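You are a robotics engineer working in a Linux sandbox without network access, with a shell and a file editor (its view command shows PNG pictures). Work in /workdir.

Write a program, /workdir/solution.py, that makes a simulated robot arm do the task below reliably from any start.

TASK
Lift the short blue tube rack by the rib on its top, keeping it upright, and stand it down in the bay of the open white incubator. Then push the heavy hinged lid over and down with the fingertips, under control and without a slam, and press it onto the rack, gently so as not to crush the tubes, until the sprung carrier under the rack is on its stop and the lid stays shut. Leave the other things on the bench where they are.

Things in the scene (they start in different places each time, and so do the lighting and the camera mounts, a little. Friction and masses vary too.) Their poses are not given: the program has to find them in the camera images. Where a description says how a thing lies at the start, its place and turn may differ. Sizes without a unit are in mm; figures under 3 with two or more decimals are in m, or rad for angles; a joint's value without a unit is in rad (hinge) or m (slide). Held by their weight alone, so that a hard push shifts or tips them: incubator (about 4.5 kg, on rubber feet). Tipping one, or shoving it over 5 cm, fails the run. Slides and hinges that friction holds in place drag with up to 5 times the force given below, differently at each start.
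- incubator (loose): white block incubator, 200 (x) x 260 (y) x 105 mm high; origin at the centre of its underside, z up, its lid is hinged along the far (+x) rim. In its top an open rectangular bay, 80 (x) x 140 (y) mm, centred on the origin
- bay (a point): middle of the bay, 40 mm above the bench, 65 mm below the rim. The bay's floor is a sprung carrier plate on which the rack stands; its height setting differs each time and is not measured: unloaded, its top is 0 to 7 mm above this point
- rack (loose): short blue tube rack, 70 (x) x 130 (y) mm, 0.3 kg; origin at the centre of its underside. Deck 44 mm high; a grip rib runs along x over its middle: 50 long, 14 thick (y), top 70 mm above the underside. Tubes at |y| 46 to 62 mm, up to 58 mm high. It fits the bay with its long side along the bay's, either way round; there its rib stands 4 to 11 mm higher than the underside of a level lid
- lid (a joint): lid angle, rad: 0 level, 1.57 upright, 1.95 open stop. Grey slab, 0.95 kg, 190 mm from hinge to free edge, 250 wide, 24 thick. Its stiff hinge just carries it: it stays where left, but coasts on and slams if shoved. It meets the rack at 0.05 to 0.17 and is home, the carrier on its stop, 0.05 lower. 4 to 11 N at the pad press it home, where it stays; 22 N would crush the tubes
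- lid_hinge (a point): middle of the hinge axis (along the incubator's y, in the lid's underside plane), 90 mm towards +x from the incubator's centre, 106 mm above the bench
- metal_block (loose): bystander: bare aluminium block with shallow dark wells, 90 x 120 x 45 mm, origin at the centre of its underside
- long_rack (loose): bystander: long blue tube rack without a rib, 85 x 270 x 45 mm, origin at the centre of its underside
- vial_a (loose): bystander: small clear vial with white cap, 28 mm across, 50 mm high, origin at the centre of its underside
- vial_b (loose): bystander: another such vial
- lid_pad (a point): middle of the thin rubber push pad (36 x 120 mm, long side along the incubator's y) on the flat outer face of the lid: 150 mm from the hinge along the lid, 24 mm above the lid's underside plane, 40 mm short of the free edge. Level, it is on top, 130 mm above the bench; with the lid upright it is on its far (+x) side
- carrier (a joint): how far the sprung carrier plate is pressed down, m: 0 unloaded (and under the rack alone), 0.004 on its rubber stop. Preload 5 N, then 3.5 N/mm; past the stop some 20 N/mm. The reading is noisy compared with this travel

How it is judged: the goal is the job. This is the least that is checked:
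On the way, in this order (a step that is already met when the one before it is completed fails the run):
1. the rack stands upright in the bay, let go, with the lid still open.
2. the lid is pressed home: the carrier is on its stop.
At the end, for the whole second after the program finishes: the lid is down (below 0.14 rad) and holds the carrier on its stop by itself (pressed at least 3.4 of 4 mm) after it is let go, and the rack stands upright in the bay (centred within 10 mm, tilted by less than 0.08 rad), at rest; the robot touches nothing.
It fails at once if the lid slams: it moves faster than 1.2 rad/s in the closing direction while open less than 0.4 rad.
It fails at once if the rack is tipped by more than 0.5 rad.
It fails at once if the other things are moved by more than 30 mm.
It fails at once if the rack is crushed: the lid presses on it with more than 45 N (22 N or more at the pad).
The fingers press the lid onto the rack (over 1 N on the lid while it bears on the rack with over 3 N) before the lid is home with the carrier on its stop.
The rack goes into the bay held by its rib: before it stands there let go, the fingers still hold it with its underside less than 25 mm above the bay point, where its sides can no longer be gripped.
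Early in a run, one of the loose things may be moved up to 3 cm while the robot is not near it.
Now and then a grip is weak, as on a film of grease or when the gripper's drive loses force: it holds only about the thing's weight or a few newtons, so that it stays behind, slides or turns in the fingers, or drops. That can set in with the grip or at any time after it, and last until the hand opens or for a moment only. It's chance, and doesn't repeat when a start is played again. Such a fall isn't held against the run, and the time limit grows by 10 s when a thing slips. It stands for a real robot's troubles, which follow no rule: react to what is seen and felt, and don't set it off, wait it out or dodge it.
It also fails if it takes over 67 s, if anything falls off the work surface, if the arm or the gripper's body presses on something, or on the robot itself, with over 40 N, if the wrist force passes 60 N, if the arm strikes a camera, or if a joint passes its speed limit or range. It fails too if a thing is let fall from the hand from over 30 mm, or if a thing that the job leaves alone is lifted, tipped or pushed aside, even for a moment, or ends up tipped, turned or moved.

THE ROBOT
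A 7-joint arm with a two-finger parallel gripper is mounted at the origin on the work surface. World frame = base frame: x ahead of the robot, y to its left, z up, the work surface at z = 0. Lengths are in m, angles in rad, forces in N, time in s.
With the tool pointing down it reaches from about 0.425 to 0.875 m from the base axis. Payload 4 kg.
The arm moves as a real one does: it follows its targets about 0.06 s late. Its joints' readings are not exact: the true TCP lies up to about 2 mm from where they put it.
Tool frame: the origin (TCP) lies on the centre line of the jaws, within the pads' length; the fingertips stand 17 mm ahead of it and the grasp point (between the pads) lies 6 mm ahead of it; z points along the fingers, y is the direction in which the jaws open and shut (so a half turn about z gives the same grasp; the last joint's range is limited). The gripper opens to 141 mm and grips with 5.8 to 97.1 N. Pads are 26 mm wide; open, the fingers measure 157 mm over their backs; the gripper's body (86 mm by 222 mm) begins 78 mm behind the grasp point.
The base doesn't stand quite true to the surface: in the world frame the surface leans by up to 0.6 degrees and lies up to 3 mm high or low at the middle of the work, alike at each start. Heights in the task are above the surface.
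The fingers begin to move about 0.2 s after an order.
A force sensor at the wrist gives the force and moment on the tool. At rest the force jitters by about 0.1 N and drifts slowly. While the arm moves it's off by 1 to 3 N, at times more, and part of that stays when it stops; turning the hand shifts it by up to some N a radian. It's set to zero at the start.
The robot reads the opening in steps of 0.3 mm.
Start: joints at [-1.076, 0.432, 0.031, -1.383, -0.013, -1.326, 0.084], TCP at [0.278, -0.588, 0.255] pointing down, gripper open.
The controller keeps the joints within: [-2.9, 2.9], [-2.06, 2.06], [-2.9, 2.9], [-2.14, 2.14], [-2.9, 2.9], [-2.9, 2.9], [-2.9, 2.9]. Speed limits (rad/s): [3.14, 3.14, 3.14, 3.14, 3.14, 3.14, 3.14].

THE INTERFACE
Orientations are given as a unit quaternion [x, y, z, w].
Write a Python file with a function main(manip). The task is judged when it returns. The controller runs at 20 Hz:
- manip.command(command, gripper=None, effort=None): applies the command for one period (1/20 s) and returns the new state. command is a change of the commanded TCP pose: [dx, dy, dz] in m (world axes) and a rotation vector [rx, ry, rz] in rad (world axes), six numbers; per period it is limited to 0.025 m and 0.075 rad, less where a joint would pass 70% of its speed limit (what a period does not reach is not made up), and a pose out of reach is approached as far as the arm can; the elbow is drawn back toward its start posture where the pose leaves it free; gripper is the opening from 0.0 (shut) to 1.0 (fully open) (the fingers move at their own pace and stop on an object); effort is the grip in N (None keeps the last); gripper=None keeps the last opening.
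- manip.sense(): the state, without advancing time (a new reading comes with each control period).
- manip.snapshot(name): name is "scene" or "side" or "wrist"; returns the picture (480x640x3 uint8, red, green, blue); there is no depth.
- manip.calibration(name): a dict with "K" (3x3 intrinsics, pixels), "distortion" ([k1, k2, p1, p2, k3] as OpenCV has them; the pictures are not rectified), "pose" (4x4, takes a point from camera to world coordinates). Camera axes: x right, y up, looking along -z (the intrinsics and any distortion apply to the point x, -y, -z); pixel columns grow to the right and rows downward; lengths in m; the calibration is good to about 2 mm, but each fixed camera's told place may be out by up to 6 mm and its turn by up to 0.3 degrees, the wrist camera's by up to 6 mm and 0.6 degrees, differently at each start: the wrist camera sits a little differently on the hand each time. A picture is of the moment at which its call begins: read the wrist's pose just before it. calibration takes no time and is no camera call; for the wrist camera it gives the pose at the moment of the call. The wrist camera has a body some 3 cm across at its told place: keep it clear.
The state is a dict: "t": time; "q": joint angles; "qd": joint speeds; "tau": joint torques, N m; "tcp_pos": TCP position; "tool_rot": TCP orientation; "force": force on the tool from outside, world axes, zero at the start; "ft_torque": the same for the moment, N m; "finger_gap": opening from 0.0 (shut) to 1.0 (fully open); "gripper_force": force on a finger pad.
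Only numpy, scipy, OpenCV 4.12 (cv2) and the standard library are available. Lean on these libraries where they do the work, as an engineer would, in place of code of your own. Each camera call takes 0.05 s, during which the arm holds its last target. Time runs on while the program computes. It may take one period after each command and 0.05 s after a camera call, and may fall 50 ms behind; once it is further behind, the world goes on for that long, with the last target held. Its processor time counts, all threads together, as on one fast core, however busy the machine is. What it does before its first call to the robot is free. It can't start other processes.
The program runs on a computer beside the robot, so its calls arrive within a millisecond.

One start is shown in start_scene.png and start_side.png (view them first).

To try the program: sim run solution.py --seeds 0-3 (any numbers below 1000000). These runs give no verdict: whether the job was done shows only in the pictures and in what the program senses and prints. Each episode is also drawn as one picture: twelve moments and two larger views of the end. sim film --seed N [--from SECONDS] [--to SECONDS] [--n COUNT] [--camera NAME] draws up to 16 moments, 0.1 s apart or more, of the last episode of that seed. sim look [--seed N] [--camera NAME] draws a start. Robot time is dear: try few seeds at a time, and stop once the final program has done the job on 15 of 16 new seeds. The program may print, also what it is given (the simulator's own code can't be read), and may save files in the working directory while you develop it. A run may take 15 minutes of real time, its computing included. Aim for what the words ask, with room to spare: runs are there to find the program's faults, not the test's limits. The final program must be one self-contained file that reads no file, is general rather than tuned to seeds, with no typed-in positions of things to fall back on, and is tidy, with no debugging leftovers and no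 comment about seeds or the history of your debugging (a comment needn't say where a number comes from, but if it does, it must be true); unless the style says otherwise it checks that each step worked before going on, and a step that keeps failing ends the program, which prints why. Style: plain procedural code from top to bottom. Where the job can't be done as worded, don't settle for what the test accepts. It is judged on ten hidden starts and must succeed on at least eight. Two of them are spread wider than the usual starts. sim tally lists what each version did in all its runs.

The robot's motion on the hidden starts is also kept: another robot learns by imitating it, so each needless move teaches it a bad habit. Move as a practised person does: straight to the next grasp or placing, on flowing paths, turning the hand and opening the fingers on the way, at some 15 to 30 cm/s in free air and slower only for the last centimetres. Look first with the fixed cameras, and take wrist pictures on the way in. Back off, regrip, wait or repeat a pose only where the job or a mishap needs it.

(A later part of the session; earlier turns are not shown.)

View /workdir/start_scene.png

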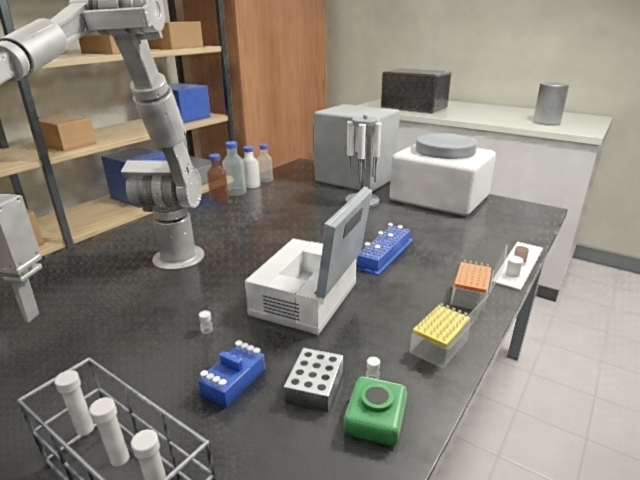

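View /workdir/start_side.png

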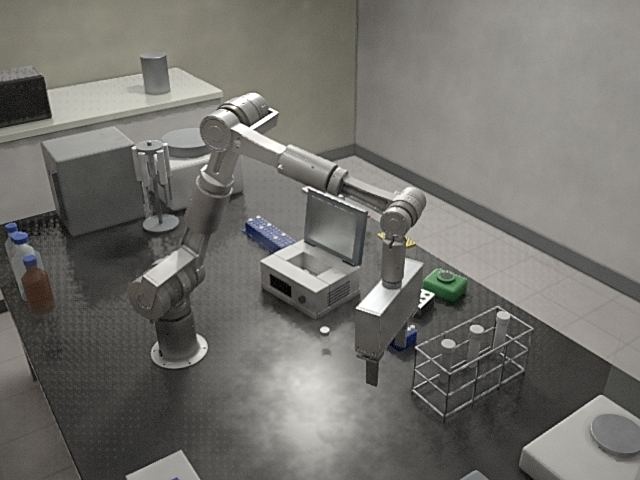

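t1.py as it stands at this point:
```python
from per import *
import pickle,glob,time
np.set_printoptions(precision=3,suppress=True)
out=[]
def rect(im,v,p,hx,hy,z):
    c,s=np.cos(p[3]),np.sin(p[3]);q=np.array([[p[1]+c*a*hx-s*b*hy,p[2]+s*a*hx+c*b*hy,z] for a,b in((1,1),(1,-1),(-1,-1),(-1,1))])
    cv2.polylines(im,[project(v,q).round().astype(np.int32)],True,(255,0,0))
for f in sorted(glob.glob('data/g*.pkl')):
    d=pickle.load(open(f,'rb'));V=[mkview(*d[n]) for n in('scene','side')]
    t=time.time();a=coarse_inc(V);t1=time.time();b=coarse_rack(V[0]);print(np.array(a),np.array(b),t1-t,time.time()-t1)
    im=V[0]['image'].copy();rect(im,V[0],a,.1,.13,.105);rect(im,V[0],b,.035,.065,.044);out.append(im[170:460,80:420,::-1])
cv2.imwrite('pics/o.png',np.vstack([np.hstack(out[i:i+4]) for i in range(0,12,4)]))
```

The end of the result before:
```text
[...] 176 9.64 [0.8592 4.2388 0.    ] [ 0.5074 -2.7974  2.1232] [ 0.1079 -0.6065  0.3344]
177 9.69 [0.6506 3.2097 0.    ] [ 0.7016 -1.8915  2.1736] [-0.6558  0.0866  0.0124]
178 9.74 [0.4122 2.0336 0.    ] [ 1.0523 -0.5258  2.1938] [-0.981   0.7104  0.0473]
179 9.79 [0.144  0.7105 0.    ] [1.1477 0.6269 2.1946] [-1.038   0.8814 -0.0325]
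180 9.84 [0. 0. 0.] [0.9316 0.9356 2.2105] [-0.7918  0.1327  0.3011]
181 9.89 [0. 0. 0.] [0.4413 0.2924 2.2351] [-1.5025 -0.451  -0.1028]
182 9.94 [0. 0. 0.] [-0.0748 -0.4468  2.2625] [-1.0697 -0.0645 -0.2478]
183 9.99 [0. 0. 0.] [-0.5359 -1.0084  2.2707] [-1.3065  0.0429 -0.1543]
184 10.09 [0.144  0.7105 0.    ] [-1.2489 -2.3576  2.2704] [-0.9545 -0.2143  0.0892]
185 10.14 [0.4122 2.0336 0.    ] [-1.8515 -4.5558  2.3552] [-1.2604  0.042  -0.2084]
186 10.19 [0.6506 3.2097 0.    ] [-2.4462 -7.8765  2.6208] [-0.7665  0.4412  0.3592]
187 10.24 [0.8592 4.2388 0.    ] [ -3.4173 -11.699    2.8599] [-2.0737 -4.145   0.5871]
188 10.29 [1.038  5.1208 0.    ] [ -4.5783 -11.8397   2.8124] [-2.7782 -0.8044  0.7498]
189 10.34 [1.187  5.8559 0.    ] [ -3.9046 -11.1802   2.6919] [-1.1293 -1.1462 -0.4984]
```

```bash
cd /workdir; cat > kin.py <<'E'
import pickle,numpy as np
from scipy.optimize import least_squares
from scipy.spatial.transform import Rotation as R
np.set_printoptions(precision=4,suppress=True,linewidth=200)
ax=np.array([[0,0,1],[0,1,0],[0,0,1],[0,-1,0],[0,0,1],[0,-1,0],[0,0,1.]])
def fk(x,Q):
    Q=np.atleast_2d(Q);n=len(Q);p=np.zeros((n,3));r=R.identity(n);offs=x.reshape(8,3)
    for i in range(7):
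        p=p+r.apply(offs[i]);r=r*R.from_rotvec(Q[:,i,None]*ax[i])
    return p+r.apply(offs[7]),r*R.from_euler('z',np.pi)
if __name__=='__main__':
    log=pickle.load(open('data/ex0.pkl','rb'))[0]
    Q=np.array([l[0]['q'] for l in log]);P=np.array([l[0]['tcp_pos'] for l in log]);RR=R.from_quat([l[0]['tool_rot'] for l in log])
    s=least_squares(lambda x:np.r_[(fk(x,Q)[0]-P).ravel(),1e-3*x],np.zeros(24));print(s.x.reshape(8,3),abs(s.fun).max());np.save('data/kin.npy',s.x)
    x=s.x
    for z in(.11,.15,.25,.35):
      for t in(-.2,0,.2,.35,.5):
        o=[]
        for r in np.arange(.25,.95,.01):
            f=lambda u:np.r_[fk(x,[0,u[0],0,u[1],0,t*-1-np.pi+u[0]*1-u[1] if 0 else u[2],0])[0][0,[0,2]]-[r,z],u[0]-u[1]-u[2]-np.pi-t]
            k=least_squares(f,[.3,-1.6,-1.2],bounds=([-2.06,-2.14,-2.9],[2.06,-.3,2.9]))
            if k.cost<1e-8:o.append(r)
        print(z,t,min(o),max(o))
E
python3 kin.py
```

```text
[[ 0.     -0.      0.1214]
 [ 0.      0.0363  0.1214]
 [-0.      0.0363  0.2566]
 [ 0.     -0.0339  0.2566]
 [-0.     -0.0339  0.222 ]
 [ 0.     -0.0263  0.222 ]
 [ 0.     -0.0263  0.1724]
 [ 0.      0.      0.1724]] 0.00025658498521001526
0.11 -0.2 0.4900000000000002 0.9400000000000006
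0.11 0 0.42000000000000015 0.9200000000000006
0.11 0.2 0.3500000000000001 0.8500000000000005
0.11 0.35 0.31000000000000005 0.8000000000000005
0.11 0.5 0.27 0.7600000000000005
0.15 -0.2 0.4700000000000002 0.9400000000000006
0.15 0 0.3900000000000001 0.9100000000000006
0.15 0.2 0.33000000000000007 0.8400000000000005
0.15 0.35 0.29000000000000004 0.7900000000000005
0.15 0.5 0.25 0.7500000000000004
0.25 -0.2 0.3800000000000001 0.9400000000000006
0.25 0 0.31000000000000005 0.8700000000000006
0.25 0.2 0.25 0.8100000000000005
0.25 0.35 0.25 0.7600000000000005
0.25 0.5 0.25 0.7200000000000004
0.35 -0.2 0.25 0.9000000000000006
0.35 0 0.25 0.8300000000000005
0.35 0.2 0.25 0.7600000000000005
0.35 0.35 0.25 0.7200000000000004
0.35 0.5 0.25 0.6800000000000004
```

```bash
cd /workdir; cat > vis.py <<'E'
import cv2
import numpy as np
from scipy.optimize import least_squares
from scipy.spatial.transform import Rotation

cv2.setNumThreads(1)

# Geometry, m.
RIM, BAY_FLOOR = 0.105, 0.040
BODY_HALF, BAY_HALF = (0.100, 0.130), (0.040, 0.070)
HINGE = np.array([0.090, 0.0, 0.106])
LID_LENGTH, LID_HALF_WIDTH, LID_THICK, PAD_RADIUS = 0.190, 0.125, 0.024, 0.150
RACK_HALF, RIB_HALF = (0.035, 0.065), (0.025, 0.007)
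DECK, CAP_TOP, RIB_TOP = 0.044, 0.058, 0.070
CAP_XS, CAP_Y, CAP_RADIUS = (-0.024, -0.008, 0.008, 0.024), 0.054, 0.0075
TIP, JAW_SPAN = 0.017, 0.141


def frame(position, *angles):
    """4x4 pose from a position and yaw, pitch and roll."""
    pose = np.eye(4)
    pose[:3, :3] = Rotation.from_euler("ZYX", (*angles, 0, 0, 0)[:3]).as_matrix()
    pose[:3, 3] = position
    return pose


def carry(pose, points):
    return np.asarray(points) @ pose[:3, :3].T + pose[:3, 3]


def outline(corners, spacing):
    """Short strokes (n x 2 x 3) along a polyline, clear of its corners."""
    strokes = []
    for a, b in zip(np.array(corners[:-1], float), np.array(corners[1:], float)):
        length = np.linalg.norm(b - a)
        count = max(1, round(length / spacing))
        for share in (np.arange(count) + 0.5) / count:
            middle = a + share * (b - a)
            strokes.append([middle, middle + (b - a) / length * 1e-3])
    return np.array(strokes)


def rectangle(half, z, spacing, x=0.0):
    signs = ((1, 1), (1, -1), (-1, -1), (-1, 1), (1, 1))
    return outline([(x + i * half[0], j * half[1], z) for i, j in signs], spacing)


def block(half, low, high, spacing, x=0.0):
    posts = [outline([(x + i * half[0], j * half[1], z) for z in (low, high)], spacing)
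             for i in (-1, 1) for j in (-1, 1)]
    return np.vstack([rectangle(half, low, spacing, x), rectangle(half, high, spacing, x), *posts])


def solid(half, low, high, x=0.0, y=0.0):
    return np.array([(x - half[0], y - half[1], low), (x + half[0], y + half[1], high)])


def circle(x, y, z, radius):
    turn = np.linspace(0, 2 * np.pi, 10, endpoint=False)[:, None] + [0, 0.02]
    return np.stack([x + radius * np.cos(turn), y + radius * np.sin(turn), z + 0 * turn], axis=-1)


LID_HALF = (LID_LENGTH / 2, LID_HALF_WIDTH)
BODY_EDGES = np.vstack([block(BODY_HALF, 0, RIM, 0.012), rectangle(BAY_HALF, RIM, 0.006)])
LID_EDGES = np.vstack([block(LID_HALF, 0, LID_THICK, 0.012, -LID_HALF[0]),
                       rectangle((0.018, 0.060), LID_THICK, 0.008, -PAD_RADIUS)])
RACK_EDGES = np.vstack([block(RACK_HALF, 0, DECK, 0.007), rectangle(RIB_HALF, RIB_TOP, 0.007),
                        *[circle(x, y, CAP_TOP, CAP_RADIUS) for x in CAP_XS for y in (-CAP_Y, CAP_Y)]])
RACK_SOLIDS = [solid(RACK_HALF, 0, DECK), solid(RIB_HALF, DECK, RIB_TOP),
               *[solid((0.032, 0.008), DECK, CAP_TOP, y=y) for y in (-CAP_Y, CAP_Y)]]


def incubator_parts(values):
    """(pose, edges, solids) of body and lid for x, y, z, yaw and lid angle."""
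    body = frame(values[:3], values[3])
    return [(body, BODY_EDGES, [solid(BODY_HALF, 0, RIM)]),
            (body @ frame(HINGE, 0, values[4]), LID_EDGES, [solid(LID_HALF, 0, LID_THICK, -LID_HALF[0])])]


def rack_parts(values):
    """(pose, edges, solids) of the rack for x, y, z, yaw, pitch and roll."""
    return [(frame(values[:3], *values[3:]), RACK_EDGES, RACK_SOLIDS)]


def hand_part(state):
    """The gripper, padded for the wrist camera's mounting error; it only hides things."""
    pose = frame(state["tcp_pos"], *Rotation.from_quat(state["tool_rot"]).as_euler("ZYX"))
    gap = state["finger_gap"] * JAW_SPAN / 2
    solids = [solid((0.047, 0.115), -0.15, -0.068)]
    for side in (-1, 1):
        solids.append(solid((0.018, 0.011), -0.07, TIP + 0.002, y=side * (gap + 0.006)))
        solids.append(solid((0.040, 0.034), -0.07, -0.055, y=side * (gap + 0.030)))
    return pose, None, solids


def make_view(calibration, picture, hiding):
    K, pose = calibration["K"], calibration["pose"]
    return {"image": cv2.undistort(picture, K, calibration["distortion"]), "eye": pose[:3, 3], "hiding": hiding,
            "P": K @ np.diag([1.0, -1.0, -1.0]) @ np.linalg.inv(pose)[:3]}


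def project(view, points):
    pixels = points @ view["P"][:, :3].T + view["P"][:, 3]
    return pixels[..., :2] / np.maximum(pixels[..., 2:], 1e-3)


def in_sight(view, points, parts):
    """Which points lie in the picture with no solid between them and the camera."""
    pixels = project(view, points)
    seen = np.all((pixels > 12) & (pixels < np.array(view["image"].shape[1::-1]) - 12), axis=1)
    for pose, _, solids in parts + view["hiding"]:
        inverse = np.linalg.inv(pose)
        eye = carry(inverse, view["eye"])
        rays = carry(inverse, points) - eye + 1e-12
        for low, high in solids:
            a, b = (low + 5e-4 - eye) / rays, (high - 5e-4 - eye) / rays
            enter, leave = np.minimum(a, b).max(axis=1), np.maximum(a, b).min(axis=1)
            seen &= (enter > leave) | (enter > 1) | (leave < 0)
    return seen


def edge_points(parts):
    return np.vstack([carry(pose, edges) for pose, edges, _ in parts])


def edge_offsets(view, strokes, reach):
    """For each stroke: its normal in the picture, and the distance to and contrast of the best edge along it."""
    pixels = project(view, strokes)
    along = pixels[:, 1] - pixels[:, 0]
    along /= np.linalg.norm(along, axis=1, keepdims=True) + 1e-12
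    normal = along[:, ::-1] * [1, -1]
    steps = np.arange(-reach - 2, reach + 3)
    profile = 0
    for shift in (-1, 0, 1):
        spots = (pixels[:, 0] + shift * along)[:, None] + steps[:, None] * normal[:, None]
        profile = profile + cv2.remap(view["image"], spots.astype(np.float32), None, cv2.INTER_LINEAR) / 3
    slope = np.linalg.norm(profile[:, 2:] - profile[:, :-2], axis=2)
    before, here, after = slope[:, :-2], slope[:, 1:-1], slope[:, 2:]
    merit = np.sqrt(here) * ((here >= before) & (here >= after)) * np.exp(-(steps[2:-2] / reach) ** 2)
    best = np.arange(len(merit)), merit.argmax(axis=1)
    fraction = (before - after)[best] / np.minimum(2 * (before - 2 * here + after)[best], -1e-6)
    return normal, best[1] - reach + np.clip(fraction, -0.5, 0.5), here[best] * (merit[best] > 0)


def fit_edges(views, parts_of, guess, spread, reaches):
    """Fit a model's edges to the pictures. Returns its values and the share of its edges that were found."""
    guess, spread = np.array(guess, float), np.array(spread)
    count = len(guess)
    # With several cameras, each picture may also shift by a few pixels.
    spread = np.r_[spread, np.full(2 * len(views), 3.0 if len(views) > 1 else 1e-3)]
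    change = np.zeros(len(spread))
    for reach in reaches:
        values = guess + (change * spread)[:count]
        parts = parts_of(values)
        strokes = edge_points(parts)
        nudged = np.array([edge_points(parts_of(values + 1e-4 * axis))[:, 0] for axis in np.eye(count)])
        rows, offsets, sharp = [], [], []
        for index, view in enumerate(views):
            shifts = slice(count + 2 * index, count + 2 * index + 2)
            view = dict(view, P=view["P"] + np.outer([*(change * spread)[shifts], 0], view["P"][2]))
            seen = in_sight(view, strokes[:, 0], parts)
            if seen.sum() < 20:
                return values, 0.0
            normal, offset, contrast = edge_offsets(view, strokes[seen], reach)
            motion = (project(view, nudged[:, seen]) - project(view, strokes[seen, 0])) / 1e-4
            row = np.zeros((len(offset), len(spread)))
            row[:, :count], row[:, shifts] = np.sum(motion * normal, axis=2).T, normal
            rows.append(row * spread)
            offsets.append(offset)
            sharp.append(contrast > 10)
        sharp = np.concatenate(sharp)
        rows, offsets = np.vstack(rows)[sharp], np.concatenate(offsets)[sharp]
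        slopes = np.vstack([rows, np.eye(len(spread))])
        wanted = np.r_[offsets + rows @ change, np.zeros(len(spread))]
        result = least_squares(lambda x: slopes @ x - wanted, change, lambda x: slopes.copy(), loss="cauchy",
                               f_scale=reach / 4, max_nfev=10)
        change = result.x
    return guess + (change * spread)[:count], np.sum(np.abs(result.fun[:len(rows)]) < 1.2) / len(sharp)


def plan_view(view, picture, z, grid):
    """The picture as seen from above on the plane at height z; grid maps cells to x and y."""
    to_world, cells = grid
    plane = np.vstack([to_world, [0, 0, z], [0, 0, 1]])
    return cv2.warpPerspective(picture, view["P"] @ plane, (cells, cells),
                               flags=cv2.INTER_LINEAR | cv2.WARP_INVERSE_MAP)


def scan(score_of, centre, width, yaws):
    """The x, y and yaw at which score_of, given a grid turned by the yaw, is highest; and that score."""
    cells = round(width / CELL)
    best = None, -np.inf
    for yaw in yaws:
        axes = CELL * frame(0, yaw)[:2, :2]
        to_world = np.c_[axes, centre - axes.sum(axis=1) * (cells - 1) / 2]
        _, score, _, cell = cv2.minMaxLoc(score_of((to_world, cells)))
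        if score > best[1]:
            best = np.r_[to_world @ [*cell, 1], yaw], score
    return best


CELL = 0.004


def box_mean(picture, half_x, half_y):
    return cv2.blur(picture, (2 * round(half_x / CELL) + 1, 2 * round(half_y / CELL) + 1))


def scan_incubator(views, centre, width, yaws):
    """Search for the bright outlines of the incubator's top and foot, and the darker bay."""
    shades = [cv2.GaussianBlur(np.log(cv2.split(view["image"])[0].astype(np.float32) + 15), (0, 0), 1) for view in views]

    def score_of(grid):
        score = 0
        for view, shade in zip(views, shades):
            for z, outlines in ((RIM, ((BODY_HALF, 1), (BAY_HALF, -1))), (0, ((BODY_HALF, 1),))):
                plan = plan_view(view, shade, z, grid)
                over_x, over_y = (np.tanh(cv2.Sobel(plan, -1, i, 1 - i, scale=1.5)) for i in (1, 0))
                for (x, y), sign in outlines:
                    ends, sides = sign * y * box_mean(over_x, 0, y), sign * x * box_mean(over_y, x, 0)
                    for way in (-1, 1):
                        score = score + np.maximum(way * np.roll(ends, way * round(x / CELL), 1), 0)
                        score = score + np.maximum(way * np.roll(sides, way * round(y / CELL), 0), 0)
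        return score

    return scan(score_of, centre, width, yaws)


def blueness(picture):
    red, green, blue = cv2.split(picture.astype(np.float32))
    return np.clip(((blue - np.maximum(red, green)) / (blue + 15) - 0.08) / 0.12, 0, 1)


def scan_rack(view, centre, width, yaws, base):
    """Search for a blue deck between two rows of white caps, for a rack whose underside is at height base."""
    def score_of(grid):
        plan = plan_view(view, view["image"], base + CAP_TOP, grid)
        blue = blueness(plan)
        bright = cv2.morphologyEx(plan[..., 0], cv2.MORPH_TOPHAT, np.ones((7, 1), np.uint8))
        caps = box_mean(np.minimum(bright.astype(np.float32) / 80, 1) * (1 - blue), 0.028, 0.004)
        row = round(CAP_Y / CELL)
        return np.sqrt(np.abs(np.roll(caps, row, 0) * np.roll(caps, -row, 0))) * box_mean(blue, 0.024, 0.036) ** 2

    return scan(score_of, centre, width, yaws)


def find_lid(views, body):
    """The lid angle at which most of the lid's edges lie on edges in the pictures."""
    angles = np.arange(1.3, 2.01, 0.035)
    scores = np.zeros(len(angles))
    for index, angle in enumerate(angles):
        parts = incubator_parts([*body, angle])
        strokes = edge_points(parts[1:])
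        for view in views:
            seen = in_sight(view, strokes[:, 0], parts)
            if seen.any():
                _, offset, contrast = edge_offsets(view, strokes[seen], 3)
                scores[index] += np.mean(np.minimum(contrast, 50) * np.exp(-(offset / 2.5) ** 2))
    return angles[scores.argmax()]
E
cat > dbg.py <<'E'
from vis import *
np.set_printoptions(precision=4,suppress=True,linewidth=200)
def draw(v,partsl,k=3,roi=None):
    im=cv2.resize(v['image'],None,fx=k,fy=k,interpolation=cv2.INTER_CUBIC)
    for parts in partsl:
        p=edge_points(parts)[:,0];p=project(v,p[in_sight(v,p,parts)])
        for q in p: cv2.circle(im,tuple(((q+.5)*k).astype(int).tolist()),1,(255,0,0),-1)
    if roi: im=im[roi[0]*k:roi[1]*k,roi[2]*k:roi[3]*k]
    return im[:,:,::-1]
E
cat > t1.py <<'E'
from dbg import *
import pickle,glob,time
out=[]
for f in sorted(glob.glob('data/g*.pkl')):
    d=pickle.load(open(f,'rb'));V=[make_view(*d[n],[hand_part(d['s'])]) for n in('scene','side')]
    t=[time.time()];a,sa=scan_incubator(V,(.55,0),.8,np.arange(-.8,.81,.06));t+=[time.time()]
    b,sb=scan_rack(V[0],(.5,-.15),1.,np.arange(0,np.pi,.1),0);t+=[time.time()]
    l=find_lid(V,[a[0],a[1],0,a[2]]);t+=[time.time()]
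    A,qa=fit_edges(V,incubator_parts,[a[0],a[1],0,a[2],l],[.01,.01,.002,.05,.05],(6,4,3));t+=[time.time()]
    B,qb=fit_edges(V[:1],rack_parts,[b[0],b[1],0,b[2],0,0],[.01,.01,1e-4,.1,1e-3,1e-3],(5,3,3));t+=[time.time()]
    print(a,round(sa,2),round(l,2),A,round(qa,2),'|',b,round(sb,2),B[:4],round(qb,2),np.diff(t).round(2))
    out.append(draw(V[0],[incubator_parts(A),rack_parts(B)],2,(170,450,110,410)))
cv2.imwrite('pics/o.png',np.vstack([np.hstack(out[i:i+3]) for i in range(0,9,3)]))
log,shots,V,inc,rk=pickle.load(open('data/ex0.pkl','rb'));out=[]
for i,(s,c,im) in enumerate(shots):
    v=make_view(c,im,[hand_part(s)])
    if i in(1,2,3):
        if i==1:
            b,sb=scan_rack(v,rk[:2],.25,rk[2]+np.arange(-.4,.41,.08),0);print(b,sb);B=[b[0],b[1],0,b[2],0,0]
        t=time.time();B,q=fit_edges([v],rack_parts,B,[.01,.01,.005,.1,.01,.01],(8,4,3));print(B,q,time.time()-t);out.append(draw(v,[rack_parts(B)],3,(150,360,160,420)))
    if i>3:
        t=time.time();A,q=fit_edges([v],incubator_parts,[inc[0],inc[1],0,inc[2],1.85],[.01,.01,.005,.05,.05],(14,7,4,3));print(A,q,time.time()-t);cv2.imwrite(f'pics/i{i}.png',draw(v,[incubator_parts(A)],2))
cv2.imwrite('pics/o2.png',np.vstack([cv2.resize(np.hstack(out),(2560,689)),np.hstack([cv2.imread(f'pics/i{i}.png') for i in (5,7)])]))
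E
OMP_NUM_THREADS=1 python3 t1.py
```

View /workdir/pics/o.png

View /workdir/pics/o2.png

```text
[ 0.5241 -0.0172 -0.2   ] 0.78 1.79 [ 0.536  -0.0114 -0.     -0.1978  1.8022] 0.87 | [ 0.4099 -0.3742  1.5   ] 0.9 [ 0.4095 -0.3744 -0.      1.4955] 0.85 [0.08 0.05 0.02 0.02 0.01]
[0.4082 0.1129 0.16  ] 1.17 1.68 [ 0.4113  0.1283 -0.0052  0.1802  1.6802] 0.94 | [ 0.462 -0.394  0.4  ] 0.81 [ 0.4615 -0.3953 -0.      0.3826] 0.92 [0.09 0.06 0.02 0.01 0.01]
[0.4362 0.0935 0.04  ] 1.05 1.65 [ 0.444   0.1123 -0.0065  0.029   1.6238] 0.93 | [ 0.56   -0.2441  1.2   ] 0.94 [ 0.5589 -0.2418 -0.      1.2134] 0.92 [0.09 0.04 0.02 0.01 0.01]
[ 0.5386  0.0198 -0.14  ] 0.73 1.75 [ 0.5489  0.02   -0.0086 -0.1613  1.7463] 0.87 | [ 0.531  -0.2655  2.5   ] 0.93 [ 0.5305 -0.2655 -0.      2.4385] 0.91 [0.09 0.04 0.02 0.01 0.01]
[ 0.4699  0.1628 -0.14  ] 0.97 1.75 [ 0.4844  0.1659 -0.0027 -0.1721  1.7532] 0.9 | [ 0.4781 -0.1984  0.8   ] 0.93 [ 0.4785 -0.2     0.      0.7722] 0.86 [0.09 0.03 0.02 0.01 0.01]
[ 0.5791  0.088  -0.08  ] 1.03 1.61 [ 0.5775  0.0895 -0.0005 -0.0836  1.6239] 0.91 | [ 0.4282 -0.3878  2.2   ] 0.91 [ 0.4278 -0.3858 -0.      2.2244] 0.92 [0.08 0.03 0.02 0.01 0.01]
[ 0.4641  0.2055 -0.08  ] 1.12 1.68 [ 0.4689  0.2042 -0.0027 -0.1112  1.6846] 0.92 | [ 0.4807 -0.2208  1.    ] 0.91 [ 0.4822 -0.2214 -0.      0.9684] 0.86 [0.08 0.03 0.02 0.01 0.01]
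[ 0.5078  0.0495 -0.08  ] 1.01 1.86 [ 0.5153  0.051  -0.0009 -0.0505  1.8428] 0.92 | [ 0.5599 -0.3119  2.1   ] 0.74 [ 0.5564 -0.307  -0.      2.148 ] 0.88 [0.08 0.03 0.02 0.01 0.01]
[0.4861 0.0961 0.1   ] 0.91 1.86 [ 0.4836  0.1114 -0.0038  0.1116  1.8233] 0.92 | [ 0.5261 -0.3522  0.5   ] 0.92 [ 0.5246 -0.3518 -0.      0.4702] 0.9 [0.08 0.03 0.02 0.01 0.01]
[0.4367 0.1474 0.1   ] 1.22 1.79 [ 0.4452  0.1508 -0.0026  0.1069  1.7738] 0.92 | [ 0.5719 -0.2835  3.    ] 0.88 [ 0.5708 -0.2825  0.      2.9878] 0.95 [0.08 0.03 0.02 0.01 0.01]
[ 0.5468 -0.0055 -0.2   ] 0.71 1.65 [ 0.5465 -0.0154 -0.0051 -0.1904  1.6407] 0.86 | [ 0.4246 -0.3667  0.5   ] 0.93 [ 0.4227 -0.3682 -0.      0.5167] 0.93 [0.08 0.03 0.02 0.01 0.01]
[ 0.4753  0.0004 -0.14  ] 0.92 1.75 [ 0.4757 -0.0016  0.0007 -0.1421  1.7333] 0.89 | [ 0.5567 -0.3837  1.    ] 0.85 [ 0.5559 -0.3835 -0.      0.9856] 0.93 [0.08 0.03 0.02 0.01 0.01]
[ 0.4263 -0.3727  1.52  ] 0.8621661067008972
[ 0.4254 -0.3675  0.0044  1.5085 -0.1262  0.0015] 0.8695652173913043 0.006629228591918945
[ 0.4274 -0.3654  0.0062  1.5001 -0.1697 -0.0001] 0.5 0.007064342498779297
[ 0.431  -0.3646  0.0018  1.4955 -0.1585 -0.003 ] 0.4788732394366197 0.006801128387451172
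[ 0.5206 -0.018   0.003  -0.18    1.8948] 0.6190476190476191 0.010178089141845703
[ 0.5196 -0.0188  0.0062 -0.1745  1.8358] 0.6835443037974683 0.009651660919189453
[ 0.5292 -0.0194  0.003  -0.1947  1.8215] 0.7352941176470589 0.009579896926879883
[ 0.5295 -0.0164  0.0019 -0.1907  1.8069] 0.7430167597765364 0.010465621948242188
[ 0.5288 -0.0174  0.004  -0.1825  1.811 ] 0.748 0.010277748107910156
```

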